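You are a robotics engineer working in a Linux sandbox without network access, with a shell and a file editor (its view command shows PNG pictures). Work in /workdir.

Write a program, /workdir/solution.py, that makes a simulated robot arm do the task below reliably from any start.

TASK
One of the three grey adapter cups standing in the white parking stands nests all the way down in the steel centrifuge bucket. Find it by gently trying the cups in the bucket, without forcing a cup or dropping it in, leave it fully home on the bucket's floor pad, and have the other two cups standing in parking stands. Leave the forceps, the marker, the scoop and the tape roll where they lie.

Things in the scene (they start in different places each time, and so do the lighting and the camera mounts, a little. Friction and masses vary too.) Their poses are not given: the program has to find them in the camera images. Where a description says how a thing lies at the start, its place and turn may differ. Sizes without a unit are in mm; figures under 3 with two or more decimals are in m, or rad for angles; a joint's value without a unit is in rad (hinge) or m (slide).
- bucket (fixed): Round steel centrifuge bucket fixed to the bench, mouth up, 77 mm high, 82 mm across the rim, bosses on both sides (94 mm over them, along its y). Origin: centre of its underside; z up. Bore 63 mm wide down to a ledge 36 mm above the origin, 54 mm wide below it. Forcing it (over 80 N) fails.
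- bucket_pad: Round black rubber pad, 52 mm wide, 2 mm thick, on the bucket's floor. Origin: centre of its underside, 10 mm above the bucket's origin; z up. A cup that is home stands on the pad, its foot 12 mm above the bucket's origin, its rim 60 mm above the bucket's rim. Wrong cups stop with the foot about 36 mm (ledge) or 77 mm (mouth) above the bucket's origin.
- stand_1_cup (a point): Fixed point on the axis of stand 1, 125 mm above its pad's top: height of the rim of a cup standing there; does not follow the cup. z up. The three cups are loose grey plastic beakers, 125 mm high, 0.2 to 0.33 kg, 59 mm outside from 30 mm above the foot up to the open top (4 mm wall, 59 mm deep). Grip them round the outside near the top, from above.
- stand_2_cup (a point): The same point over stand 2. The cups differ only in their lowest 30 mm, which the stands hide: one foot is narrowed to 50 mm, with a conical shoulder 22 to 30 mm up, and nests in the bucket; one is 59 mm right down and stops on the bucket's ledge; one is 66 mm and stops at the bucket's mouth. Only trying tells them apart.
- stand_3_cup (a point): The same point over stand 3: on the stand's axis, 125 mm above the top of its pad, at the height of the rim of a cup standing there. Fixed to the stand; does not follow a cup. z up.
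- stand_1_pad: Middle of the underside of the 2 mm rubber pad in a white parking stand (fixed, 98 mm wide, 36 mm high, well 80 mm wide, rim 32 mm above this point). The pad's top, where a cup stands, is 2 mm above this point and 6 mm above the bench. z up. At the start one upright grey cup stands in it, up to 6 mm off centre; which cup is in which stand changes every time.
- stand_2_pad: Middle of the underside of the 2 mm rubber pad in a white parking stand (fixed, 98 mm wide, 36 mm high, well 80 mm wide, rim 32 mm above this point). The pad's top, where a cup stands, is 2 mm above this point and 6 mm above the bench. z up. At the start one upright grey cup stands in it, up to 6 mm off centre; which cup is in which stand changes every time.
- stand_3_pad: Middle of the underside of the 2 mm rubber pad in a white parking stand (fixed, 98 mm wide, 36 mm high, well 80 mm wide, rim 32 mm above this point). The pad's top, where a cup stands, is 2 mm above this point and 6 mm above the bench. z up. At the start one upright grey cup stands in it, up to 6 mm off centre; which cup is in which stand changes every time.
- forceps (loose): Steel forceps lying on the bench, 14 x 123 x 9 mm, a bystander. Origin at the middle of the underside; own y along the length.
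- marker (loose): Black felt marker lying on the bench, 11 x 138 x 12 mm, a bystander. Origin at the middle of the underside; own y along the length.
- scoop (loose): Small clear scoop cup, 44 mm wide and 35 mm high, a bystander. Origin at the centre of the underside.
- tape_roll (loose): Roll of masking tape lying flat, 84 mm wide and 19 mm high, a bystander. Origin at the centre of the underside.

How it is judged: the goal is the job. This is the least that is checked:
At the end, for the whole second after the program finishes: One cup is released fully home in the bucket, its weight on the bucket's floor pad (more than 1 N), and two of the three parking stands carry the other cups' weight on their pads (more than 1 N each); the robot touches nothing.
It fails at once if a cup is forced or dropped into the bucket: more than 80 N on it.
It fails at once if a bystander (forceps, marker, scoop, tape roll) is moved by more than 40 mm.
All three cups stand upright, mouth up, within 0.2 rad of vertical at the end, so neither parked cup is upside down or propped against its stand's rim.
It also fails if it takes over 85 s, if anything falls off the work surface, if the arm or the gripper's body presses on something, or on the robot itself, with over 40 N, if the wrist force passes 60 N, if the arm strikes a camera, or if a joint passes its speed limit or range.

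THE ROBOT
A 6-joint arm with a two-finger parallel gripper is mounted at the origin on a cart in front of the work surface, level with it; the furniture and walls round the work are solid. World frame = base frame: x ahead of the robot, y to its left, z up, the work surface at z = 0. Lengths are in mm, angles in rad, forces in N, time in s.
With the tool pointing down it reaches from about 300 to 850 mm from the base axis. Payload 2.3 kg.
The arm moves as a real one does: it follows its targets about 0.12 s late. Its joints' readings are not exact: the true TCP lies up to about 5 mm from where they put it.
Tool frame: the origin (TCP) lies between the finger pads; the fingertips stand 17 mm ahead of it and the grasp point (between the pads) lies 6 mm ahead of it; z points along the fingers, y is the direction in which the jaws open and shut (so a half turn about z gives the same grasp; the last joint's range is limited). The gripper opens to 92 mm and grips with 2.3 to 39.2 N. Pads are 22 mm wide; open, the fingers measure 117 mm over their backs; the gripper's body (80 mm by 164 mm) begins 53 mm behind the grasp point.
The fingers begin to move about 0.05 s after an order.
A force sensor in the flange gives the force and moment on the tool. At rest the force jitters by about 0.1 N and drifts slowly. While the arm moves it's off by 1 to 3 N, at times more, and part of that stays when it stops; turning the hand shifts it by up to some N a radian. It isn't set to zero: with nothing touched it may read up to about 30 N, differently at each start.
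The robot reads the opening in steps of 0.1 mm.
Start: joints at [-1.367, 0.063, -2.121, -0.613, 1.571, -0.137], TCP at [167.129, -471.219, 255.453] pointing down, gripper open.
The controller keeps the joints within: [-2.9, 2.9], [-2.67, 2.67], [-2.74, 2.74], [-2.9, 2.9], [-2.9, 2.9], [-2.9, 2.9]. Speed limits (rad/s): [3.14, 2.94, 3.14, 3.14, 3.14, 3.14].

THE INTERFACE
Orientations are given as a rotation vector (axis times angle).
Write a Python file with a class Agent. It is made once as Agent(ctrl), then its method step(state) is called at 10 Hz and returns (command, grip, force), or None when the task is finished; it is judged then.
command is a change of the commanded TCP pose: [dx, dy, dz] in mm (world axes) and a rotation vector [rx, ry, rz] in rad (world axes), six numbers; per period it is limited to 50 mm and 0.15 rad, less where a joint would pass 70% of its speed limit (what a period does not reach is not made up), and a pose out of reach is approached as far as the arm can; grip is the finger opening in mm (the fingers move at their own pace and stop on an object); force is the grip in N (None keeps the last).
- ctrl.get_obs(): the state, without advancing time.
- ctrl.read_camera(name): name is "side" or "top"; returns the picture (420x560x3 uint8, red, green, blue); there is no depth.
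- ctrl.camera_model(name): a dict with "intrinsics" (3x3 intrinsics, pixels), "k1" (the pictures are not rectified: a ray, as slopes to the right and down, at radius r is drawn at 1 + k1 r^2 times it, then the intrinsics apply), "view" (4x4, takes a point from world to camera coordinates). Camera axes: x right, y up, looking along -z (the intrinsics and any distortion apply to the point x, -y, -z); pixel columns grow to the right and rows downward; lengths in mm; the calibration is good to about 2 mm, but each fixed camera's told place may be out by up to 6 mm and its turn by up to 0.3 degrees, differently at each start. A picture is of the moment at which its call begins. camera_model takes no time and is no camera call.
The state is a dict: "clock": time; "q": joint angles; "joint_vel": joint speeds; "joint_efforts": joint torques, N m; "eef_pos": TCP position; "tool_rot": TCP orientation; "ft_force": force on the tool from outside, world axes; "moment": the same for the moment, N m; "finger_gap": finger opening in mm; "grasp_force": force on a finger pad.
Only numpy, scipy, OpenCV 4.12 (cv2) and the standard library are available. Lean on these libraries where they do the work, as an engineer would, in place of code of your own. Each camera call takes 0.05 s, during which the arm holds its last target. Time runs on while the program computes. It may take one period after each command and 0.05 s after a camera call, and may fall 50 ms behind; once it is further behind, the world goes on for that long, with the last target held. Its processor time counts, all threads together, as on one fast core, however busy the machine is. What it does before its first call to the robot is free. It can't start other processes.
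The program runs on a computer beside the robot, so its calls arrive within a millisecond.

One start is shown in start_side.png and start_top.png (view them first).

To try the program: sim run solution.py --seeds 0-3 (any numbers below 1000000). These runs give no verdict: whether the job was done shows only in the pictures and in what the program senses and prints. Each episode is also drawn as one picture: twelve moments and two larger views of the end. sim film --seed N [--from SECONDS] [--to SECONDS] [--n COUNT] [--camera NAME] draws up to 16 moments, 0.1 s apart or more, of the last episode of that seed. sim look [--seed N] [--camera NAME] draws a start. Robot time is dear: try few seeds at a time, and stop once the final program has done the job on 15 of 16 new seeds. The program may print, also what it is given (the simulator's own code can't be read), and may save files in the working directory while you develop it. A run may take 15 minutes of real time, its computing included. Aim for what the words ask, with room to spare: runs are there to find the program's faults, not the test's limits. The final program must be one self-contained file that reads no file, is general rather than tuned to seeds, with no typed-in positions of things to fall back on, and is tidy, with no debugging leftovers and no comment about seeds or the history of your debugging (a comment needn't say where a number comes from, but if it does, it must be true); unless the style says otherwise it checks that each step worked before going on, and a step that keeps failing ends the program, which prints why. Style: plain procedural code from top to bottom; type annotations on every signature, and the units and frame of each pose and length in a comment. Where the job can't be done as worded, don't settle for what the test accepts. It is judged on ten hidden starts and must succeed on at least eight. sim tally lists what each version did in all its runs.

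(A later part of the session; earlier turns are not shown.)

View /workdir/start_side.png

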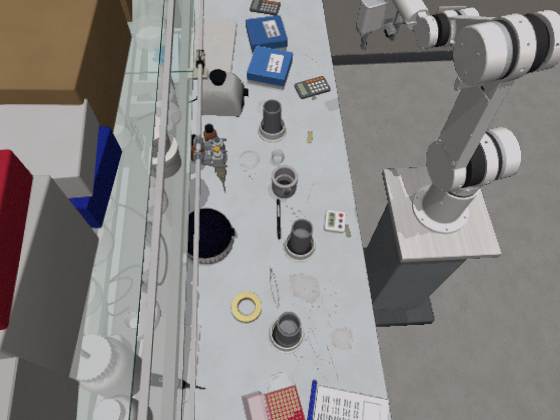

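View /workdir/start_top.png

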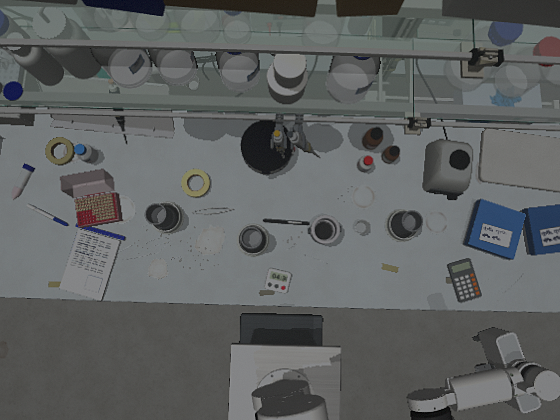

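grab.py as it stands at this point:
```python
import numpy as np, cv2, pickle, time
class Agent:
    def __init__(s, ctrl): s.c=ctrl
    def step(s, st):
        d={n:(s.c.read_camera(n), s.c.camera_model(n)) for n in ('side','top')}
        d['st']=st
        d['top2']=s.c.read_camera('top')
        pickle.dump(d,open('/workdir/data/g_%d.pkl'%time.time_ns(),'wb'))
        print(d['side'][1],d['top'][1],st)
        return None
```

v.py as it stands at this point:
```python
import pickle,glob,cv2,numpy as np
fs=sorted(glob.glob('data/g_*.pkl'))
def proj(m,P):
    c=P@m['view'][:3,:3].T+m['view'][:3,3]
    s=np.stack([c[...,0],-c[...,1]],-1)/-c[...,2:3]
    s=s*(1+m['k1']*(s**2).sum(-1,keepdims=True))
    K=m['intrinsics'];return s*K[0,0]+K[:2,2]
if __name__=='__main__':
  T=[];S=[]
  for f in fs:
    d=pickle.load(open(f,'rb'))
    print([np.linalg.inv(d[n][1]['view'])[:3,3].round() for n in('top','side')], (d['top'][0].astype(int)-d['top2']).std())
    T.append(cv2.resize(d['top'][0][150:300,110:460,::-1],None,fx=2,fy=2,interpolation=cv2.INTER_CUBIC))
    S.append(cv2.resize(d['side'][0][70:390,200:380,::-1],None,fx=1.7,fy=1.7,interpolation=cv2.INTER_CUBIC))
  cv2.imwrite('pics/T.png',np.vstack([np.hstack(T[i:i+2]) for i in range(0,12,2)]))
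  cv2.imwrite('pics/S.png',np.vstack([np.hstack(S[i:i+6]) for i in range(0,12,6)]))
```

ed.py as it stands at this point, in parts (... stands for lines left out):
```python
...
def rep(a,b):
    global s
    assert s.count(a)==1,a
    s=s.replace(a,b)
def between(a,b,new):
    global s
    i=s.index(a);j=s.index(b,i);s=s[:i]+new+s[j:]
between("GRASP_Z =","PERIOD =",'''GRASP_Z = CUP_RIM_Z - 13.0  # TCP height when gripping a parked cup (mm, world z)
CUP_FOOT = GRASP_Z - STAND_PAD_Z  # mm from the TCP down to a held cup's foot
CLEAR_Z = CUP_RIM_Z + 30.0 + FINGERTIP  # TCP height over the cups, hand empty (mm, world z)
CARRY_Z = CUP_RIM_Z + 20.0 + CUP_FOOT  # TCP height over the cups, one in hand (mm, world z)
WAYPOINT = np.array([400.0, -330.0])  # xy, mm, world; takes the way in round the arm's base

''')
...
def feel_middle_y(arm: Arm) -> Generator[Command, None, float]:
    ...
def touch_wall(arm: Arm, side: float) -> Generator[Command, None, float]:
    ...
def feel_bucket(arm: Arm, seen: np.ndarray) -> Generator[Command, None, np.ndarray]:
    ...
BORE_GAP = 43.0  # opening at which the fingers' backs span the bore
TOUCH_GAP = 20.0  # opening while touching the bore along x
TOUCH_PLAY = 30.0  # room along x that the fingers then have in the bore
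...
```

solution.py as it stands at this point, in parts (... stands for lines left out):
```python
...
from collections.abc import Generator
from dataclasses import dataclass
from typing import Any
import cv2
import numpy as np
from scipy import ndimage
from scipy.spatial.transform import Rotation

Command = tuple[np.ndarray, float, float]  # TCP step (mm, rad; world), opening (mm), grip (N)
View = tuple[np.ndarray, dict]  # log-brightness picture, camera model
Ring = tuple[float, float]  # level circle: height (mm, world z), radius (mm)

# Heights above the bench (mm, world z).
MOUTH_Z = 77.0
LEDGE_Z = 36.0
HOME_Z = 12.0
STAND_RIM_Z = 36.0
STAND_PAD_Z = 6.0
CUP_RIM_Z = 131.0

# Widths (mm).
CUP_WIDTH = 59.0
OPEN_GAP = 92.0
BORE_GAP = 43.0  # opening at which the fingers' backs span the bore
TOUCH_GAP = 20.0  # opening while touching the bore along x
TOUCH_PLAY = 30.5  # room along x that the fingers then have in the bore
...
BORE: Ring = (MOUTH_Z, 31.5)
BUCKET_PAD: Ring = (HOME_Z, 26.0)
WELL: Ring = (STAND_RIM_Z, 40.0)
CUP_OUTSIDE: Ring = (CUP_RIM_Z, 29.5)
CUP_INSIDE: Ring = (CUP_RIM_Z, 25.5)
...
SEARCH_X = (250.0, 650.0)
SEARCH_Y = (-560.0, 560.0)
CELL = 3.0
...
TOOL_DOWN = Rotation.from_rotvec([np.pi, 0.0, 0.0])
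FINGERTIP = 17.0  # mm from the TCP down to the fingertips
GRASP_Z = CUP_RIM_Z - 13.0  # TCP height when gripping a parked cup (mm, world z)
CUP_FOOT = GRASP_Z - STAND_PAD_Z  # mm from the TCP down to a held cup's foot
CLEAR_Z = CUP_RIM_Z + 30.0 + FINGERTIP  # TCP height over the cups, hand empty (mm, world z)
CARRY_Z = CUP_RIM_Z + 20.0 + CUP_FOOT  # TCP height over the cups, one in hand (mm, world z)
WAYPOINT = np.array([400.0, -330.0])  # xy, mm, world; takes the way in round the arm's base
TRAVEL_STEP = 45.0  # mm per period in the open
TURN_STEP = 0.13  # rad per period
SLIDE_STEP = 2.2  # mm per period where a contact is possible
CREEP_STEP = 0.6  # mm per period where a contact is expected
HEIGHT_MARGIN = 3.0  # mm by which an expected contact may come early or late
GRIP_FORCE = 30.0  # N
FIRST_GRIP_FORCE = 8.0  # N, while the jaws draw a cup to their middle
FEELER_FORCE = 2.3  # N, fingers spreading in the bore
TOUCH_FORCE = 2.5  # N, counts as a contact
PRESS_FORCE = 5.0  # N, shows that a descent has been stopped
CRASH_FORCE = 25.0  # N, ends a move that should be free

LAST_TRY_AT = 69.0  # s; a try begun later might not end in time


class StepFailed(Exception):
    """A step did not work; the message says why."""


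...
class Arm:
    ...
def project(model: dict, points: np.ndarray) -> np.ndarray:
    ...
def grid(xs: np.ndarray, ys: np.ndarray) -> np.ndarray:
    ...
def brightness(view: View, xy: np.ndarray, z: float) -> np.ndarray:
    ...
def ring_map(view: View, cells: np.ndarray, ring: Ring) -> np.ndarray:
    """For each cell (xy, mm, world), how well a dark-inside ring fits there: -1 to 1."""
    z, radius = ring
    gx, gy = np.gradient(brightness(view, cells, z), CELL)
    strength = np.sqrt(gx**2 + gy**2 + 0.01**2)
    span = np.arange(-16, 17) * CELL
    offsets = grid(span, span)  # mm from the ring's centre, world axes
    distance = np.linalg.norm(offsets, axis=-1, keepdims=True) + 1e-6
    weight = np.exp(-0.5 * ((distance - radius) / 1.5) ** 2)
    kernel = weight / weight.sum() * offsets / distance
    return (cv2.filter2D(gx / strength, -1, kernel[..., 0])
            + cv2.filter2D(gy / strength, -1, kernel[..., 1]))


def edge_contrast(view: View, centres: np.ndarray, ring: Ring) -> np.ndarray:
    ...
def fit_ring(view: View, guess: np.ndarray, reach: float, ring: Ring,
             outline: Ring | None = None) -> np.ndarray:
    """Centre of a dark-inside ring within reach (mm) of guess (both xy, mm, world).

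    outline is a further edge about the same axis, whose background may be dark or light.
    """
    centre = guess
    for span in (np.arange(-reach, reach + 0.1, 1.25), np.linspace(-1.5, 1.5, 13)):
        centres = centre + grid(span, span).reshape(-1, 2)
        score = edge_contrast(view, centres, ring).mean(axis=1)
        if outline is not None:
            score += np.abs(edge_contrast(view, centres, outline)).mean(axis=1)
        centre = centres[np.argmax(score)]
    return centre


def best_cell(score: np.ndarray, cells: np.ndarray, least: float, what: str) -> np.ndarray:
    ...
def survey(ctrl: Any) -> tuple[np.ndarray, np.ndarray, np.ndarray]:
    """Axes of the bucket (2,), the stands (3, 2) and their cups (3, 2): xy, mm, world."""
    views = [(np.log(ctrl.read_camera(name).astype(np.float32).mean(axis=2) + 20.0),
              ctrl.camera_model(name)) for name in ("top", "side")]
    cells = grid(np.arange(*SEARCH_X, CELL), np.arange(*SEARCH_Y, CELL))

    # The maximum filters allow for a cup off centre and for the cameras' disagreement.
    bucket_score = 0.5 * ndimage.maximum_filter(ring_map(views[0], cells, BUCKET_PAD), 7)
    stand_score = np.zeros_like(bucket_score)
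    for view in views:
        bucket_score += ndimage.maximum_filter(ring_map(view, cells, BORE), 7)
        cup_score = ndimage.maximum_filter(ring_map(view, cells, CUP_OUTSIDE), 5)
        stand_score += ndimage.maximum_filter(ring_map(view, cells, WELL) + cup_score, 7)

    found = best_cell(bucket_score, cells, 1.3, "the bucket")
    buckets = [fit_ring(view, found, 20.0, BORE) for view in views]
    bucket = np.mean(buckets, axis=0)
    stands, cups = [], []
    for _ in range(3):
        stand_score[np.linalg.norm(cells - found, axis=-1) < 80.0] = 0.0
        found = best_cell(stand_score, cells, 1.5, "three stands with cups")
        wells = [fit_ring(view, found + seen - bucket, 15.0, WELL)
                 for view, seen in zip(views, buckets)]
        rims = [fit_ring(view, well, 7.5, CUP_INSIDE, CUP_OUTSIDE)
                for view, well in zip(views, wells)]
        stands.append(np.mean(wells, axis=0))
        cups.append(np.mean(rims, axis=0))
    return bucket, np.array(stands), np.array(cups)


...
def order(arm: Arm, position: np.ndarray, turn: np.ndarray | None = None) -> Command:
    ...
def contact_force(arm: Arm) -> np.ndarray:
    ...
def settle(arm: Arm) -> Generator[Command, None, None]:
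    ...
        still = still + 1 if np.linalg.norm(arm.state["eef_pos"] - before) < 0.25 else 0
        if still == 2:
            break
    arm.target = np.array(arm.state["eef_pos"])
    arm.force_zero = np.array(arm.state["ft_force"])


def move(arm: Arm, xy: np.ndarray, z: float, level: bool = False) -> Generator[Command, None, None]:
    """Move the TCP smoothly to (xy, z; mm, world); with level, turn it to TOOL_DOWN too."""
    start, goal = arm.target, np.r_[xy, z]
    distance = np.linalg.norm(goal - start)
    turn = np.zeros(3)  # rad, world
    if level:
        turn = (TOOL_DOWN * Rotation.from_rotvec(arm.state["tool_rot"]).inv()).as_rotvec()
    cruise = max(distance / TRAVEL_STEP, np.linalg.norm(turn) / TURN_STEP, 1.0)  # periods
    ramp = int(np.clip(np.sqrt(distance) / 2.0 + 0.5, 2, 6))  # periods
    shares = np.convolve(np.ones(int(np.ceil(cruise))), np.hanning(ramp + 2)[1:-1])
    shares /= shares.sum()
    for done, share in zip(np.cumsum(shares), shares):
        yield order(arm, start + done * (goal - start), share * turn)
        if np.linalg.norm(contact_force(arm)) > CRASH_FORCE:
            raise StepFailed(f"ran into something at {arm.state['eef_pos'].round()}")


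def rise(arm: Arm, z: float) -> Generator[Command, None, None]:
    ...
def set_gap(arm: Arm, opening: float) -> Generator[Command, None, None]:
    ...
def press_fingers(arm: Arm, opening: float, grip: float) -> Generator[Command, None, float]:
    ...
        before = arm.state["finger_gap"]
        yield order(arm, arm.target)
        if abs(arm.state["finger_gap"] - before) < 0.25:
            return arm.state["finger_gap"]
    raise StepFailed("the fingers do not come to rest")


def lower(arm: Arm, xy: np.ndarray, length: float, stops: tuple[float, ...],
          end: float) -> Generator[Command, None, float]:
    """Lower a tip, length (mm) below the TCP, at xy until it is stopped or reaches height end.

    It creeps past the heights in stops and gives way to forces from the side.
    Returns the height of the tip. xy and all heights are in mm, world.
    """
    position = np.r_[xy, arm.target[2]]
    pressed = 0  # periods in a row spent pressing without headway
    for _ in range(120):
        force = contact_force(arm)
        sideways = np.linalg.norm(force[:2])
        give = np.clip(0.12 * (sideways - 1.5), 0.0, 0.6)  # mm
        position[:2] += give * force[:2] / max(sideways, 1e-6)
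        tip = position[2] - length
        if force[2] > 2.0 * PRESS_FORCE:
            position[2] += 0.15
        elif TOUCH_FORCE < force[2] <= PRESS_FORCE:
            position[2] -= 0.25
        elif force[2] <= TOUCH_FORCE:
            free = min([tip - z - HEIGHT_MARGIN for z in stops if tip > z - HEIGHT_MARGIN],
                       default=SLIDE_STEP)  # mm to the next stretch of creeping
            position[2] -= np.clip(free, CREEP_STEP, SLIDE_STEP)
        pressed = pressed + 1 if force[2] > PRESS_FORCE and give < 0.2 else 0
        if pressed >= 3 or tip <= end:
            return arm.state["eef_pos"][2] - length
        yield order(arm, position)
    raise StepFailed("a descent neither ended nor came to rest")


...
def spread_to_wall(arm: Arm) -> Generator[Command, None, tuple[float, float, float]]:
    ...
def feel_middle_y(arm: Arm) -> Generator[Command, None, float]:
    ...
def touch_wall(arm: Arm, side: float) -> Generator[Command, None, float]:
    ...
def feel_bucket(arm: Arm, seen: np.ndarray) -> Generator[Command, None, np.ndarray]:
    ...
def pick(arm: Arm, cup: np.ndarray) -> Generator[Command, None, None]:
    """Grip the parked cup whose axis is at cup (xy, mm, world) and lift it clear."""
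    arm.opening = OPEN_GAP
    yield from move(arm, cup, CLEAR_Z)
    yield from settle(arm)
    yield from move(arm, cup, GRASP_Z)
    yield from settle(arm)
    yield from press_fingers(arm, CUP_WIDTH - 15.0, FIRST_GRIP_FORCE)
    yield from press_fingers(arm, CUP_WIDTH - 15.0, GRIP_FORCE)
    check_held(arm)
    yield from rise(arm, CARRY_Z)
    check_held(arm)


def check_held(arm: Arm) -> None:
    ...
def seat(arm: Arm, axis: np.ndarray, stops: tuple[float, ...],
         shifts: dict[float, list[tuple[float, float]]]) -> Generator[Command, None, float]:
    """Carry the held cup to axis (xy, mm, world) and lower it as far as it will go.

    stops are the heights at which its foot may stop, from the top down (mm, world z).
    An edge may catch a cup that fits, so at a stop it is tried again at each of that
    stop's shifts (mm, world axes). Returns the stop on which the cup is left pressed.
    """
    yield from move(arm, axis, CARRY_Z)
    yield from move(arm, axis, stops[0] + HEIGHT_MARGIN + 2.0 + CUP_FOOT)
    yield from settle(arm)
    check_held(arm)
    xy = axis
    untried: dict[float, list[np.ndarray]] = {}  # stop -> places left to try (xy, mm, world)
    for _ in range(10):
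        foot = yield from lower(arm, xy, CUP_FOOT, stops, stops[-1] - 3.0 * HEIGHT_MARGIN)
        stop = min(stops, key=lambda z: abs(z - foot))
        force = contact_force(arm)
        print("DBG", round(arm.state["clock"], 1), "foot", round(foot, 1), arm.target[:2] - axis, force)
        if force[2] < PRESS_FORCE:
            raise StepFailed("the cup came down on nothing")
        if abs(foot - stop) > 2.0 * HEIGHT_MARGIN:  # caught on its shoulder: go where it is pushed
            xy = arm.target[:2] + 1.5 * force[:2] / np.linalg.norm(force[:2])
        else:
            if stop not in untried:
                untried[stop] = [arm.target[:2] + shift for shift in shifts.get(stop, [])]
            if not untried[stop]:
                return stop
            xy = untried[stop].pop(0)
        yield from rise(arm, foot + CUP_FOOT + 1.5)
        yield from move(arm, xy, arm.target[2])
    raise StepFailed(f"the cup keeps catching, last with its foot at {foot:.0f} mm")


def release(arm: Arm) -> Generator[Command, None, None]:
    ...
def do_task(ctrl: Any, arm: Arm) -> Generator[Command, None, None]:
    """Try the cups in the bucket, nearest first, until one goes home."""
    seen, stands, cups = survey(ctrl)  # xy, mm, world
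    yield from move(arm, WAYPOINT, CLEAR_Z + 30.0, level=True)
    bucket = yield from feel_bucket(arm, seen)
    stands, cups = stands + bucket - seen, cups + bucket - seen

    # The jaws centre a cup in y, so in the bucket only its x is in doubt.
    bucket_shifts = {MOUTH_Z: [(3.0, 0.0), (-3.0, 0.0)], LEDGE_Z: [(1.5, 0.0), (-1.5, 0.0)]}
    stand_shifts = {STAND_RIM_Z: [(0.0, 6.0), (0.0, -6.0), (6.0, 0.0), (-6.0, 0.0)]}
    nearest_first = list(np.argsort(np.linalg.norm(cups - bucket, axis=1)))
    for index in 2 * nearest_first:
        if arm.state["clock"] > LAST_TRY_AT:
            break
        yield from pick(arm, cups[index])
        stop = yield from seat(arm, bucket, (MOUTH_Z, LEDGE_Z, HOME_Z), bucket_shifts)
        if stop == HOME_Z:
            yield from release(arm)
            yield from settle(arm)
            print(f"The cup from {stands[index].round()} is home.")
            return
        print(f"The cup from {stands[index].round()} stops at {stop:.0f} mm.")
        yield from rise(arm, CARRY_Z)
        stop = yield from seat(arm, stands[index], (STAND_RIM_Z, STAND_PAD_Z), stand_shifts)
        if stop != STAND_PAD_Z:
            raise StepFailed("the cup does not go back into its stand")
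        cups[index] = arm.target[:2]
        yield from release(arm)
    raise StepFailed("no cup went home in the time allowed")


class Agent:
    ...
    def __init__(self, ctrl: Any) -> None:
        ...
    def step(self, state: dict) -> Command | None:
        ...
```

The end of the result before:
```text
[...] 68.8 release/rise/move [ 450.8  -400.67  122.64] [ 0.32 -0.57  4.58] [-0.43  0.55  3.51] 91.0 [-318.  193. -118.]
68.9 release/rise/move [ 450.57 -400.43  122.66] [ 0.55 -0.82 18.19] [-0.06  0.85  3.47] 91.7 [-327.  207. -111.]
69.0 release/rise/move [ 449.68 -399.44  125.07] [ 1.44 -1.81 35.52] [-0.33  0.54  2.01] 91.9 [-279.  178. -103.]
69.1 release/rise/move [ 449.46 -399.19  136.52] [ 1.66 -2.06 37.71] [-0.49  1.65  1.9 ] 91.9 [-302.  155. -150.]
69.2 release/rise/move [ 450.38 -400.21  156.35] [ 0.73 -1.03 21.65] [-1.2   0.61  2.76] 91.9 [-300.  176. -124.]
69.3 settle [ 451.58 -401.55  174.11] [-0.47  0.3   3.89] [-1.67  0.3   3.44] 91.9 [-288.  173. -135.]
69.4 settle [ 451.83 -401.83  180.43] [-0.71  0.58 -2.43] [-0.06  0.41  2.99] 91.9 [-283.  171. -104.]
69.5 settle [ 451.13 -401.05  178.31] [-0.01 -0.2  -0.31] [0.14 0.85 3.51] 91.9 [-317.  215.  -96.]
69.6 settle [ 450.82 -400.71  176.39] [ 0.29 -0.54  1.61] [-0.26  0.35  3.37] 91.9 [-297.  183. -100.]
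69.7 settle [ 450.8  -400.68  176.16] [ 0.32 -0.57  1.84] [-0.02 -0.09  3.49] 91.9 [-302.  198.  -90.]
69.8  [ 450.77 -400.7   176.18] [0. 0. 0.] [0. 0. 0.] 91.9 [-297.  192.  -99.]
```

```bash
cd /workdir; cat > ed3.py <<'E'
exec(open('ed.py').read().split('between("GRASP_Z')[0])
s=''.join(l for l in s.splitlines(True) if 'DBG' not in l)
rep("LEDGE_Z = 36.0\n","SHOULDER_Z = 50.0  # the nesting cup's foot when its shoulder passes the mouth\nLEDGE_Z = 36.0\n")
rep("        foot = yield from lower(arm, xy, CUP_FOOT, stops, stops[-1] - 3.0 * HEIGHT_MARGIN)\n",
"        foot = yield from lower(arm, xy, CUP_FOOT, (*stops, SHOULDER_Z),\n                                stops[-1] - 3.0 * HEIGHT_MARGIN)  # mm, world z\n")
rep("    yield from move(arm, cup, CLEAR_Z)\n    yield from settle(arm)\n","    yield from move(arm, cup, CLEAR_Z)\n")
rep("length: float, stops: tuple[float, ...],\n          end","length: float, edges: tuple[float, ...],\n          end")
rep("It creeps past the heights in stops","It creeps past the heights in edges")
rep("for z in stops if tip","for z in edges if tip")
rep("LAST_TRY_AT = 69.0","LAST_TRY_AT = 67.0")
rep("    position = np.r_[xy, arm.target[2]]\n","    position = np.r_[xy, arm.target[2]]  # commanded TCP (mm, world)\n")
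rep("        tip = position[2] - length\n","        tip = position[2] - length  # mm, world z\n")
rep("    start, goal = arm.target, np.r_[xy, z]\n    distance = np.linalg.norm(goal - start)\n","    start, goal = arm.target, np.r_[xy, z]  # mm, world\n    distance = np.linalg.norm(goal - start)  # mm\n")
rep("np.arange(-16, 17) * CELL\n","np.arange(-16, 17) * CELL  # mm\n")
rep("keepdims=True) + 1e-6\n","keepdims=True) + 1e-6  # mm\n")
rep("    centre = guess\n","    centre = guess  # xy, mm, world; found on a coarse grid, then on a fine one\n")
rep("    found = best_cell(bucket_score",'    # Each camera is fitted alone and the two are averaged (all xy, mm, world).\n    found = best_cell(bucket_score')
rep("    xy = axis\n","    xy = axis  # mm, world\n")
rep("    stands, cups = stands + bucket - seen, cups + bucket - seen\n","    error = bucket - seen  # of the cameras against the arm (mm, world axes)\n    stands, cups = stands + error, cups + error\n")
rep("    # The jaws centre a cup in y, so in the bucket only its x is in doubt.\n","    # Shifts in mm, world axes. The jaws centre a cup in y, so in the bucket only x is in doubt.\n")
rep("    for index in 2 * nearest_first:\n","    for index in 2 * nearest_first:  # a second round if none went home and time is left\n")
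rep('''def move(arm: Arm, xy: np.ndarray, z: float, level: bool = False) -> Generator[Command, None, None]:''','''def move(arm: Arm, xy: np.ndarray, z: float,
         level: bool = False) -> Generator[Command, None, None]:''')
open('solution.py','w').write(s)
E
python3 ed3.py; sed -n '20,85p;190,470p' solution.py; sim run solution.py --seeds 100-103
```

```text

Command = tuple[np.ndarray, float, float]  # TCP step (mm, rad; world), opening (mm), grip (N)
View = tuple[np.ndarray, dict]  # log-brightness picture, camera model
Ring = tuple[float, float]  # level circle: height (mm, world z), radius (mm)

# Heights above the bench (mm, world z).
MOUTH_Z = 77.0
SHOULDER_Z = 50.0  # the nesting cup's foot when its shoulder passes the mouth
LEDGE_Z = 36.0
HOME_Z = 12.0
STAND_RIM_Z = 36.0
STAND_PAD_Z = 6.0
CUP_RIM_Z = 131.0

# Widths (mm).
CUP_WIDTH = 59.0
OPEN_GAP = 92.0
BORE_GAP = 43.0  # opening at which the fingers' backs span the bore
TOUCH_GAP = 20.0  # opening while touching the bore along x
TOUCH_PLAY = 30.5  # room along x that the fingers then have in the bore

# Circles seen in the pictures.
BORE: Ring = (MOUTH_Z, 31.5)
BUCKET_PAD: Ring = (HOME_Z, 26.0)
WELL: Ring = (STAND_RIM_Z, 40.0)
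CUP_OUTSIDE: Ring = (CUP_RIM_Z, 29.5)
CUP_INSIDE: Ring = (CUP_RIM_Z, 25.5)

# The part of the bench that is searched, and the search's cell size (mm, world).
SEARCH_X = (250.0, 650.0)
SEARCH_Y = (-560.0, 560.0)
CELL = 3.0

# Tool down, jaws along world y: the hand's narrow side faces the shelf behind the work.
TOOL_DOWN = Rotation.from_rotvec([np.pi, 0.0, 0.0])
FINGERTIP = 17.0  # mm from the TCP down to the fingertips
GRASP_Z = CUP_RIM_Z - 13.0  # TCP height when gripping a parked cup (mm, world z)
CUP_FOOT = GRASP_Z - STAND_PAD_Z  # mm from the TCP down to a held cup's foot
CLEAR_Z = CUP_RIM_Z + 30.0 + FINGERTIP  # TCP height over the cups, hand empty (mm, world z)
CARRY_Z = CUP_RIM_Z + 20.0 + CUP_FOOT  # TCP height over the cups, one in hand (mm, world z)
WAYPOINT = np.array([400.0, -330.0])  # xy, mm, world; takes the way in round the arm's base

TRAVEL_STEP = 45.0  # mm per period in the open
TURN_STEP = 0.13  # rad per period
SLIDE_STEP = 2.2  # mm per period where a contact is possible
CREEP_STEP = 0.6  # mm per period where a contact is expected
HEIGHT_MARGIN = 3.0  # mm by which an expected contact may come early or late

GRIP_FORCE = 30.0  # N
FIRST_GRIP_FORCE = 8.0  # N, while the jaws draw a cup to their middle
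FEELER_FORCE = 2.3  # N, fingers spreading in the bore
TOUCH_FORCE = 2.5  # N, counts as a contact
PRESS_FORCE = 5.0  # N, shows that a descent has been stopped
CRASH_FORCE = 25.0  # N, ends a move that should be free

LAST_TRY_AT = 67.0  # s; a try begun later might not end in time


class StepFailed(Exception):
    """A step did not work; the message says why."""


@dataclass
class Arm:
    """The latest robot state and the orders that stand."""

                 for view, seen in zip(views, buckets)]
        rims = [fit_ring(view, well, 7.5, CUP_INSIDE, CUP_OUTSIDE)
                for view, well in zip(views, wells)]
        stands.append(np.mean(wells, axis=0))
        cups.append(np.mean(rims, axis=0))
    return bucket, np.array(stands), np.array(cups)


# ------------------------------------------------------------------------ motion


def order(arm: Arm, position: np.ndarray, turn: np.ndarray | None = None) -> Command:
    """The command that sends the TCP to position (mm, world) and turns it (rad, world)."""
    step = np.r_[position - arm.target, np.zeros(3) if turn is None else turn]
    arm.target = np.array(position, dtype=float)
    return step, arm.opening, arm.grip


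def contact_force(arm: Arm) -> np.ndarray:
    """Force on the tool since the sensor was last zeroed (N, world)."""
    return arm.state["ft_force"] - arm.force_zero


def settle(arm: Arm) -> Generator[Command, None, None]:
    """Wait for the arm to stand still, touching nothing; then zero the force sensor."""
    still = 0  # periods in a row without motion
    for _ in range(12):
        before = arm.state["eef_pos"]  # mm, world
        yield order(arm, arm.target)
        still = still + 1 if np.linalg.norm(arm.state["eef_pos"] - before) < 0.25 else 0
        if still == 2:
            break
    arm.target = np.array(arm.state["eef_pos"])
    arm.force_zero = np.array(arm.state["ft_force"])


def move(arm: Arm, xy: np.ndarray, z: float,
         level: bool = False) -> Generator[Command, None, None]:
    """Move the TCP smoothly to (xy, z; mm, world); with level, turn it to TOOL_DOWN too."""
    start, goal = arm.target, np.r_[xy, z]  # mm, world
    distance = np.linalg.norm(goal - start)  # mm
    turn = np.zeros(3)  # rad, world
    if level:
        turn = (TOOL_DOWN * Rotation.from_rotvec(arm.state["tool_rot"]).inv()).as_rotvec()
    cruise = max(distance / TRAVEL_STEP, np.linalg.norm(turn) / TURN_STEP, 1.0)  # periods
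    ramp = int(np.clip(np.sqrt(distance) / 2.0 + 0.5, 2, 6))  # periods
    shares = np.convolve(np.ones(int(np.ceil(cruise))), np.hanning(ramp + 2)[1:-1])
    shares /= shares.sum()
    for done, share in zip(np.cumsum(shares), shares):
        yield order(arm, start + done * (goal - start), share * turn)
        if np.linalg.norm(contact_force(arm)) > CRASH_FORCE:
            raise StepFailed(f"ran into something at {arm.state['eef_pos'].round()}")


def rise(arm: Arm, z: float) -> Generator[Command, None, None]:
    """Move the TCP straight up to z (mm, world)."""
    yield from move(arm, arm.target[:2], z)


def set_gap(arm: Arm, opening: float) -> Generator[Command, None, None]:
    """Move the fingers, off whatever they press on, to an opening (mm)."""
    arm.opening = opening
    for _ in range(20):
        yield order(arm, arm.target)
        if abs(arm.state["finger_gap"] - opening) < 3.0:
            return
    raise StepFailed(f"the fingers are stuck at {arm.state['finger_gap']:.1f} mm")


def press_fingers(arm: Arm, opening: float, grip: float) -> Generator[Command, None, float]:
    """Drive the fingers towards an opening (mm) with grip (N); return their gap (mm) at rest."""
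    arm.opening, arm.grip = opening, grip
    yield order(arm, arm.target)
    for _ in range(20):
        before = arm.state["finger_gap"]
        yield order(arm, arm.target)
        if abs(arm.state["finger_gap"] - before) < 0.25:
            return arm.state["finger_gap"]
    raise StepFailed("the fingers do not come to rest")


def lower(arm: Arm, xy: np.ndarray, length: float, edges: tuple[float, ...],
          end: float) -> Generator[Command, None, float]:
    """Lower a tip, length (mm) below the TCP, at xy until it is stopped or reaches height end.

    It creeps past the heights in edges and gives way to forces from the side.
    Returns the height of the tip. xy and all heights are in mm, world.
    """
    position = np.r_[xy, arm.target[2]]  # commanded TCP (mm, world)
    pressed = 0  # periods in a row spent pressing without headway
    for _ in range(120):
        force = contact_force(arm)
        sideways = np.linalg.norm(force[:2])
        give = np.clip(0.12 * (sideways - 1.5), 0.0, 0.6)  # mm
        position[:2] += give * force[:2] / max(sideways, 1e-6)
        tip = position[2] - length  # mm, world z
        if force[2] > 2.0 * PRESS_FORCE:
            position[2] += 0.15
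        elif TOUCH_FORCE < force[2] <= PRESS_FORCE:
            position[2] -= 0.25
        elif force[2] <= TOUCH_FORCE:
            free = min([tip - z - HEIGHT_MARGIN for z in edges if tip > z - HEIGHT_MARGIN],
                       default=SLIDE_STEP)  # mm to the next stretch of creeping
            position[2] -= np.clip(free, CREEP_STEP, SLIDE_STEP)
        pressed = pressed + 1 if force[2] > PRESS_FORCE and give < 0.2 else 0
        if pressed >= 3 or tip <= end:
            return arm.state["eef_pos"][2] - length
        yield order(arm, position)
    raise StepFailed("a descent neither ended nor came to rest")


# ------------------------------------------------------------------------ feeling for the bucket


def spread_to_wall(arm: Arm) -> Generator[Command, None, tuple[float, float, float]]:
    """Spread the fingers softly until one meets the bore, and draw them in again.

    Returns the wall's side (+1 or -1 along y), the TCP's y (mm, world) and the gap (mm).
    """
    yield from settle(arm)
    gap = yield from press_fingers(arm, BORE_GAP + 8.0, FEELER_FORCE)
    if gap > BORE_GAP + 6.0:
        raise StepFailed("the fingers are not inside the bucket")
    result = -np.sign(contact_force(arm)[1]), arm.state["eef_pos"][1], gap
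    yield from set_gap(arm, float(np.clip(gap - 6.0, 0.0, TOUCH_GAP)))
    return result


def feel_middle_y(arm: Arm) -> Generator[Command, None, float]:
    """The y (mm, world) of the bore's axis, from a finger against the wall on each side."""
    pads = {}  # side -> y of the pad of the finger that met the wall there (mm, world)
    for _ in range(4):
        side, y, gap = yield from spread_to_wall(arm)
        pads[side] = y + side * gap / 2.0
        if len(pads) == 2:
            return (pads[1.0] + pads[-1.0]) / 2.0
        past_middle = y - side * ((BORE_GAP - gap) / 2.0 + 3.0)  # mm, world y
        yield from move(arm, np.array([arm.target[0], past_middle]), arm.target[2])
    raise StepFailed("felt only one side of the bucket")


def touch_wall(arm: Arm, side: float) -> Generator[Command, None, float]:
    """Creep along x (side +1 or -1) to the bore; return the TCP's x there (mm, world)."""
    for _ in range(60):
        yield order(arm, arm.target + [side * CREEP_STEP, 0.0, 0.0])
        if -side * contact_force(arm)[0] > TOUCH_FORCE:
            return arm.state["eef_pos"][0]
    raise StepFailed("felt no wall in the bucket")


def feel_bucket(arm: Arm, seen: np.ndarray) -> Generator[Command, None, np.ndarray]:
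    """The bucket's axis by the arm's own readings, given the seen one (xy, mm, world)."""
    arm.opening = 0.0
    yield from move(arm, seen, CLEAR_Z)
    yield from move(arm, seen, MOUTH_Z + 10.0 + FINGERTIP)
    yield from settle(arm)
    depth = MOUTH_Z - 13.0  # fingertip height while feeling (mm, world z)
    tip = yield from lower(arm, seen, FINGERTIP, (), depth)
    if tip > depth + 5.0:
        raise StepFailed("the fingers did not go into the bucket")

    axis, z = seen, arm.target[2]  # mm, world
    for _ in range(2):
        y = yield from feel_middle_y(arm)
        yield from move(arm, np.array([axis[0], y]), z)
        arm.opening, arm.grip = TOUCH_GAP, GRIP_FORCE
        yield from settle(arm)
        front = yield from touch_wall(arm, 1.0)
        yield from move(arm, np.array([front - TOUCH_PLAY + 6.0, y]), z)
        back = yield from touch_wall(arm, -1.0)
        axis = np.array([(front + back) / 2.0, y])
        yield from move(arm, axis, z)
        if abs(front - back - TOUCH_PLAY) < 4.0:
            yield from rise(arm, CLEAR_Z)
            return axis
    raise StepFailed("what the fingers feel is not as wide as the bucket's bore")


# ------------------------------------------------------------------------ handling the cups


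def pick(arm: Arm, cup: np.ndarray) -> Generator[Command, None, None]:
    """Grip the parked cup whose axis is at cup (xy, mm, world) and lift it clear."""
    arm.opening = OPEN_GAP
    yield from move(arm, cup, CLEAR_Z)
    yield from move(arm, cup, GRASP_Z)
    yield from settle(arm)
    yield from press_fingers(arm, CUP_WIDTH - 15.0, FIRST_GRIP_FORCE)
    yield from press_fingers(arm, CUP_WIDTH - 15.0, GRIP_FORCE)
    check_held(arm)
    yield from rise(arm, CARRY_Z)
    check_held(arm)


def check_held(arm: Arm) -> None:
    """Fail unless the fingers are closed on a cup."""
    if abs(arm.state["finger_gap"] - CUP_WIDTH) > 4.0:
        raise StepFailed(f"no cup in the fingers (gap {arm.state['finger_gap']:.1f} mm)")


def seat(arm: Arm, axis: np.ndarray, stops: tuple[float, ...],
         shifts: dict[float, list[tuple[float, float]]]) -> Generator[Command, None, float]:
    """Carry the held cup to axis (xy, mm, world) and lower it as far as it will go.

    stops are the heights at which its foot may stop, from the top down (mm, world z).
    An edge may catch a cup that fits, so at a stop it is tried again at each of that
    stop's shifts (mm, world axes). Returns the stop on which the cup is left pressed.
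    """
    yield from move(arm, axis, CARRY_Z)
    yield from move(arm, axis, stops[0] + HEIGHT_MARGIN + 2.0 + CUP_FOOT)
    yield from settle(arm)
    check_held(arm)
    xy = axis  # mm, world
    untried: dict[float, list[np.ndarray]] = {}  # stop -> places left to try (xy, mm, world)
    for _ in range(10):
        foot = yield from lower(arm, xy, CUP_FOOT, (*stops, SHOULDER_Z),
                                stops[-1] - 3.0 * HEIGHT_MARGIN)  # mm, world z
        stop = min(stops, key=lambda z: abs(z - foot))
        force = contact_force(arm)
        if force[2] < PRESS_FORCE:
            raise StepFailed("the cup came down on nothing")
        if abs(foot - stop) > 2.0 * HEIGHT_MARGIN:  # caught on its shoulder: go where it is pushed
            xy = arm.target[:2] + 1.5 * force[:2] / np.linalg.norm(force[:2])
        else:
            if stop not in untried:
                untried[stop] = [arm.target[:2] + shift for shift in shifts.get(stop, [])]
            if not untried[stop]:
                return stop
            xy = untried[stop].pop(0)
        yield from rise(arm, foot + CUP_FOOT + 1.5)
        yield from move(arm, xy, arm.target[2])
    raise StepFailed(f"the cup keeps catching, last with its foot at {foot:.0f} mm")


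def release(arm: Arm) -> Generator[Command, None, None]:
    """Let go of the cup and draw the fingers up clear of it."""
    yield from set_gap(arm, OPEN_GAP)
    yield from rise(arm, CLEAR_Z)


def do_task(ctrl: Any, arm: Arm) -> Generator[Command, None, None]:
    """Try the cups in the bucket, nearest first, until one goes home."""
    seen, stands, cups = survey(ctrl)  # xy, mm, world
    yield from move(arm, WAYPOINT, CLEAR_Z + 30.0, level=True)
    bucket = yield from feel_bucket(arm, seen)
    error = bucket - seen  # of the cameras against the arm (mm, world axes)
    stands, cups = stands + error, cups + error

    # Shifts in mm, world axes. The jaws centre a cup in y, so in the bucket only x is in doubt.
    bucket_shifts = {MOUTH_Z: [(3.0, 0.0), (-3.0, 0.0)], LEDGE_Z: [(1.5, 0.0), (-1.5, 0.0)]}
    stand_shifts = {STAND_RIM_Z: [(0.0, 6.0), (0.0, -6.0), (6.0, 0.0), (-6.0, 0.0)]}
    nearest_first = list(np.argsort(np.linalg.norm(cups - bucket, axis=1)))
    for index in 2 * nearest_first:  # a second round if none went home and time is left
        if arm.state["clock"] > LAST_TRY_AT:
            break
        yield from pick(arm, cups[index])
        stop = yield from seat(arm, bucket, (MOUTH_Z, LEDGE_Z, HOME_Z), bucket_shifts)
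        if stop == HOME_Z:
            yield from release(arm)
            yield from settle(arm)
            print(f"The cup from {stands[index].round()} is home.")
            return
        print(f"The cup from {stands[index].round()} stops at {stop:.0f} mm.")
        yield from rise(arm, CARRY_Z)
        stop = yield from seat(arm, stands[index], (STAND_RIM_Z, STAND_PAD_Z), stand_shifts)
        if stop != STAND_PAD_Z:
            raise StepFailed("the cup does not go back into its stand")
        cups[index] = arm.target[:2]
        yield from release(arm)
    raise StepFailed("no cup went home in the time allowed")


class Agent:
    """Runs do_task, one command per control period."""

    def __init__(self, ctrl: Any) -> None:
        state = ctrl.get_obs()
        self.arm = Arm(state, np.array(state["eef_pos"]), np.array(state["ft_force"]))
        self.task = do_task(ctrl, self.arm)

    def step(self, state: dict) -> Command | None:
seed 100: ran (52.01 s, 0.11 s of it while the program computed)
  peaks (forces smoothed over 0.04 s; joint_speed as a share of its limit): {'wrist_N': 18.45, 'joint_speed': 0.35}
  printed:
    The cup from [554. -50.] stops at 36 mm.
    The cup from [487. 179.] is home.
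seed 101: ran (70.39 s, 0.09 s of it while the program computed)
  peaks (forces smoothed over 0.04 s; joint_speed as a share of its limit): {'wrist_N': 9.53, 'joint_speed': 0.35}
  printed:
    The cup from [619. 272.] stops at 77 mm.
    The cup from [559. -17.] stops at 36 mm.
    The cup from [ 485. -404.] is home.
seed 102: ran (27.7 s, 0.1 s of it while the program computed)
  peaks (forces smoothed over 0.04 s; joint_speed as a share of its limit): {'wrist_N': 12.7, 'joint_speed': 0.37}
  printed:
    The cup from [ 472. -187.] is home.
seed 103: ran (50.41 s, 0.11 s of it while the program computed)
  peaks (forces smoothed over 0.04 s; joint_speed as a share of its limit): {'wrist_N': 8.65, 'joint_speed': 0.39}
  printed:
    The cup from [468. 108.] stops at 77 mm.
    The cup from [ 464. -143.] is home.
seed 100 drawn, picture: /workdir/pics/film_28_100.png
seed 101 drawn, picture: /workdir/pics/film_28_101.png
seed 102 drawn, picture: /workdir/pics/film_28_102.png
seed 103 drawn, picture: /workdir/pics/film_28_103.png
4 run
```

```bash
cd /workdir; sed -i '/print(d/d' grab.py; sim run grab.py --seeds 200-239 | tail -1; cat > t3.py <<'E'
from v import fs,pickle
import solution as S,numpy as np
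np.set_printoptions(suppress=True,precision=0,linewidth=200)
S.SEARCH_X=(220.,740.)
o=S.best_cell
def bc(s,c,l,w):
    g=S.ndimage.gaussian_filter(s,1.5);p=o(s,c,0,w);sc.append(round(float(g.max()),2))
    if len(sc) in(1,4):
        g[np.linalg.norm(c-p,axis=-1)<80]=0;nx.append((round(float(g.max()),2),c[np.unravel_index(g.argmax(),g.shape)].tolist()))
    return p
S.best_cell=bc
class C:
    def read_camera(s,n):return d[n][0]
    def camera_model(s,n):return d[n][1]
A=[]
for f in fs:
    sc=[];nx=[]
    d=pickle.load(open(f,'rb'));b,s,c=S.survey(C());print(sc,nx,b,s.ravel(),np.linalg.norm(c-s,axis=1).max().round(1));A+=[b,*s]
A=np.array(A);print(A.min(0),A.max(0),np.linalg.norm(A,axis=1).min(),A[np.argsort(-A[:,0])[:12]].tolist())
E
python3 t3.py
```

View /workdir/pics/film_28_101.png

```text
40 run
[2.23, 2.41, 2.32, 2.25] [(1.42, [691.0, -491.0]), (1.51, [685.0, -455.0])] [321. 314.] [ 492. -361.  416. -116.  537.    5.] 4.6
[2.26, 2.46, 2.42, 1.95] [(1.19, [709.0, -275.0]), (1.54, [682.0, -458.0])] [ 513. -120.] [ 527. -358.  493.   68.  444.  312.] 3.1
[2.28, 2.24, 2.17, 2.16] [(1.57, [700.0, -491.0]), (1.48, [601.0, -443.0])] [441. 358.] [ 512.   -2.  411.  223.  491. -334.] 4.1
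[2.12, 2.34, 2.13, 2.1] [(1.21, [715.0, -290.0]), (1.59, [688.0, -467.0])] [ 532. -393.] [ 543. -159.  531.   97.  364.  342.] 2.8
[2.14, 2.27, 2.27, 2.19] [(1.26, [688.0, -491.0]), (1.53, [682.0, -458.0])] [ 540. -326.] [513. 139. 496. -73. 487. 363.] 4.0
[2.35, 2.33, 2.25, 2.03] [(1.3, [712.0, -281.0]), (1.6, [685.0, -455.0])] [ 458. -209.] [ 552.  110.  476. -435.  472.  249.] 6.0
[2.25, 2.28, 2.19, 2.07] [(1.39, [697.0, -494.0]), (1.56, [688.0, -461.0])] [ 550. -296.] [532. 401. 505. -63. 482. 185.] 5.1
[2.29, 2.51, 2.31, 2.14] [(1.4, [715.0, -281.0]), (1.52, [688.0, -458.0])] [568.  83.] [ 562. -172.  488. -383.  540.  323.] 3.5
[2.19, 2.21, 2.21, 2.17] [(1.29, [712.0, -287.0]), (1.56, [685.0, -467.0])] [451. 322.] [ 449.   75.  556. -123.  575. -334.] 4.2
[2.29, 2.2, 2.16, 2.12] [(1.51, [697.0, -488.0]), (1.5, [691.0, -452.0])] [553. -49.] [ 470. -250.  455.  407.  419.  151.] 5.5
[2.13, 2.52, 2.06, 2.01] [(1.4, [712.0, -278.0]), (1.55, [685.0, -452.0])] [ 458. -395.] [ 447. -154.  495.   72.  483.  316.] 4.4
[2.13, 2.34, 2.33, 2.15] [(1.17, [694.0, -491.0]), (1.4, [598.0, -452.0])] [442. 177.] [ 360. -232.  348.  411.  477. -298.] 3.6
[2.24, 2.35, 2.17, 2.04] [(1.32, [712.0, -281.0]), (1.66, [682.0, -455.0])] [425. 105.] [ 400. -148.  420.  337.  371. -353.] 4.1
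[2.11, 2.42, 2.2, 2.11] [(1.62, [691.0, -497.0]), (1.45, [685.0, -458.0])] [333. 318.] [ 522. -331.  539.  154.  493. -108.] 4.6
[2.23, 2.43, 2.15, 2.08] [(1.4, [694.0, -494.0]), (1.52, [688.0, -458.0])] [506. -86.] [ 571. -312.  441.  157.  489.  376.] 3.2
[2.21, 2.39, 2.12, 1.98] [(1.25, [697.0, -491.0]), (1.47, [688.0, -452.0])] [ 526. -146.] [ 453. -399.  524.  102.  589.  285.] 3.3
[2.33, 2.47, 2.43, 2.08] [(1.19, [406.0, -347.0]), (1.58, [682.0, -461.0])] [568. 102.] [ 495. -140.  412. -317.  570.  319.] 4.4
[2.05, 2.59, 2.47, 2.33] [(1.38, [397.0, -188.0]), (1.7, [688.0, -455.0])] [453. 420.] [ 398. -173.  487.  192.  554. -273.] 3.7
[2.11, 2.53, 2.19, 1.94] [(1.13, [721.0, -293.0]), (1.51, [682.0, -458.0])] [323. 391.] [ 549. -277.  474.  -28.  450.  200.] 6.1
[2.18, 2.55, 2.44, 2.23] [(1.3, [697.0, -494.0]), (1.64, [685.0, -458.0])] [ 608. -328.] [423. -80. 572. 111. 501. 376.] 3.8
[2.26, 2.47, 2.23, 2.14] [(1.27, [694.0, -500.0]), (1.51, [685.0, -464.0])] [ 520. -102.] [ 375. -279.  468.  100.  400.  349.] 3.8
[2.26, 2.22, 2.11, 2.03] [(1.13, [694.0, -491.0]), (1.54, [688.0, -458.0])] [ 390. -254.] [ 574. -116.  389.  208.  422.  329.] 3.9
[2.34, 2.55, 2.45, 2.34] [(1.19, [694.0, -491.0]), (1.6, [682.0, -458.0])] [509. -71.] [ 339.  385.  404.  148.  588. -275.] 4.8
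[1.96, 2.3, 2.18, 1.88] [(1.41, [694.0, -503.0]), (1.52, [685.0, -464.0])] [390. 427.] [ 456. -357.  435. -194.  456.  229.] 4.7
[2.3, 2.34, 2.15, 2.15] [(1.33, [697.0, -491.0]), (1.68, [685.0, -458.0])] [498. -83.] [ 414. -335.  484.  159.  472.  353.] 3.3
[2.3, 2.19, 2.11, 2.03] [(1.34, [706.0, -284.0]), (1.55, [682.0, -464.0])] [576. -18.] [ 588. -304.  444.  394.  512.  176.] 4.9
[2.12, 2.39, 2.32, 2.06] [(1.53, [694.0, -497.0]), (1.56, [688.0, -461.0])] [457. 130.] [ 429. -113.  496. -333.  456.  366.] 4.1
[2.24, 2.35, 2.24, 2.05] [(1.19, [697.0, -491.0]), (1.5, [688.0, -455.0])] [441. 192.] [ 354. -286.  450.  -80.  417.  311.] 6.3
[2.21, 2.43, 2.33, 1.94] [(1.2, [712.0, -278.0]), (1.53, [685.0, -461.0])] [510. 168.] [ 511. -317.  443.  -16.  507.  381.] 3.6
[2.05, 2.33, 2.13, 2.13] [(1.39, [541.0, -260.0]), (1.49, [688.0, -458.0])] [543. -45.] [ 535. -265.  538.  400.  507.  160.] 3.5
[2.28, 2.6, 2.52, 2.29] [(1.33, [607.0, -455.0]), (1.57, [589.0, -452.0])] [ 444. -306.] [426. -85. 420. 153. 414. 360.] 4.9
[2.28, 2.44, 2.2, 1.99] [(1.28, [703.0, -281.0]), (1.52, [685.0, -455.0])] [547.  56.] [ 498. -161.  492. -388.  542.  304.] 4.8
[2.22, 2.42, 2.34, 2.04] [(1.19, [709.0, -287.0]), (1.57, [688.0, -461.0])] [421. 116.] [ 493.  -90.  489. -343.  358.  343.] 4.2
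[2.15, 2.34, 2.2, 2.08] [(1.23, [691.0, -491.0]), (1.56, [682.0, -458.0])] [ 531. -349.] [527. 130. 550. 368. 492. -50.] 2.2
[2.29, 2.19, 2.18, 2.06] [(1.3, [709.0, -290.0]), (1.53, [688.0, -458.0])] [ 499. -154.] [ 489.   77.  519. -392.  442.  304.] 4.3
[2.24, 2.58, 2.57, 2.23] [(1.23, [715.0, -278.0]), (1.54, [688.0, -455.0])] [ 321. -380.] [ 560. -208.  477.   34.  431.  422.] 5.5
[2.28, 2.5, 2.41, 2.24] [(1.19, [694.0, -485.0]), (1.43, [676.0, -455.0])] [473. 154.] [ 437.  -70.  412. -304.  499.  370.] 3.1
[2.17, 2.45, 2.22, 2.11] [(1.21, [709.0, -284.0]), (1.54, [688.0, -455.0])] [ 333. -380.] [ 472. -201.  518.  401.  468.  176.] 5.8
[2.07, 2.27, 2.13, 2.1] [(1.31, [721.0, -287.0]), (1.62, [682.0, -461.0])] [406. 330.] [ 463. -385.  536.  -87.  521.  171.] 3.4
[2.28, 2.42, 2.07, 2.02] [(1.2, [697.0, -293.0]), (1.48, [676.0, -467.0])] [540. -19.] [ 559. -243.  490.  145.  356.  412.] 4.9
[2.28, 2.27, 2.15, 2.03] [(1.35, [709.0, -287.0]), (1.44, [685.0, -467.0])] [438. -73.] [ 382. -374.  501.   87.  370.  358.] 4.3
[2.26, 2.5, 2.47, 2.43] [(1.34, [469.0, -416.0]), (1.59, [682.0, -458.0])] [581. 262.] [ 508. -199.  566.   59.  466. -405.] 3.8
[2.25, 2.44, 2.32, 1.97] [(1.3, [691.0, -488.0]), (1.67, [685.0, -452.0])] [486. 365.] [ 484. -130.  470. -353.  447.  116.] 4.1
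[2.18, 2.44, 2.35, 2.05] [(1.24, [718.0, -287.0]), (1.65, [691.0, -464.0])] [ 613. -331.] [ 593. -131.  558.  123.  489.  333.] 4.9
[2.21, 2.22, 2.19, 2.13] [(1.18, [574.0, -317.0]), (1.56, [679.0, -458.0])] [431. 314.] [ 578. -346.  495.   89.  545. -114.] 3.3
[2.03, 2.45, 2.29, 2.28] [(1.27, [718.0, -284.0]), (1.59, [685.0, -458.0])] [538. 411.] [ 527.  -56.  539.  170.  578. -292.] 4.3
[2.2, 2.31, 2.28, 2.22] [(1.17, [682.0, -524.0]), (1.81, [682.0, -461.0])] [ 622. -122.] [ 386. -272.  542.  104.  492.  332.] 5.1
[2.1, 2.3, 2.14, 2.04] [(1.23, [703.0, -488.0]), (1.55, [691.0, -458.0])] [467. 427.] [ 456.  -29.  407. -239.  418.  213.] 2.8
[2.01, 2.37, 2.33, 2.07] [(1.23, [700.0, -287.0]), (1.43, [592.0, -449.0])] [362. 429.] [ 503.  -10.  552. -229.  399.  220.] 2.3
[2.23, 2.35, 2.3, 2.07] [(1.32, [718.0, -287.0]), (1.56, [691.0, -461.0])] [ 478. -347.] [ 550.  355.  546. -118.  515.  138.] 3.6
[2.19, 2.17, 2.1, 2.01] [(1.14, [709.0, -284.0]), (1.58, [679.0, -455.0])] [ 609. -125.] [ 481. -315.  560.   90.  525.  330.] 5.2
[2.26, 2.4, 2.22, 2.06] [(1.59, [697.0, -500.0]), (1.62, [691.0, -461.0])] [495. 108.] [ 554. -108.  601. -334.  503.  356.] 5.7
[ 321. -435.] [622. 429.] 426.1069774716204 [[622.5, -122.25], [612.875, -331.375], [609.25, -125.0], [607.75, -328.375], [600.875, -333.75], [593.25, -131.0], [588.875, 285.125], [588.125, -304.5], [588.0, -274.625], [581.0, 261.75], [578.375, -292.125], [577.5, -346.375]]
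```

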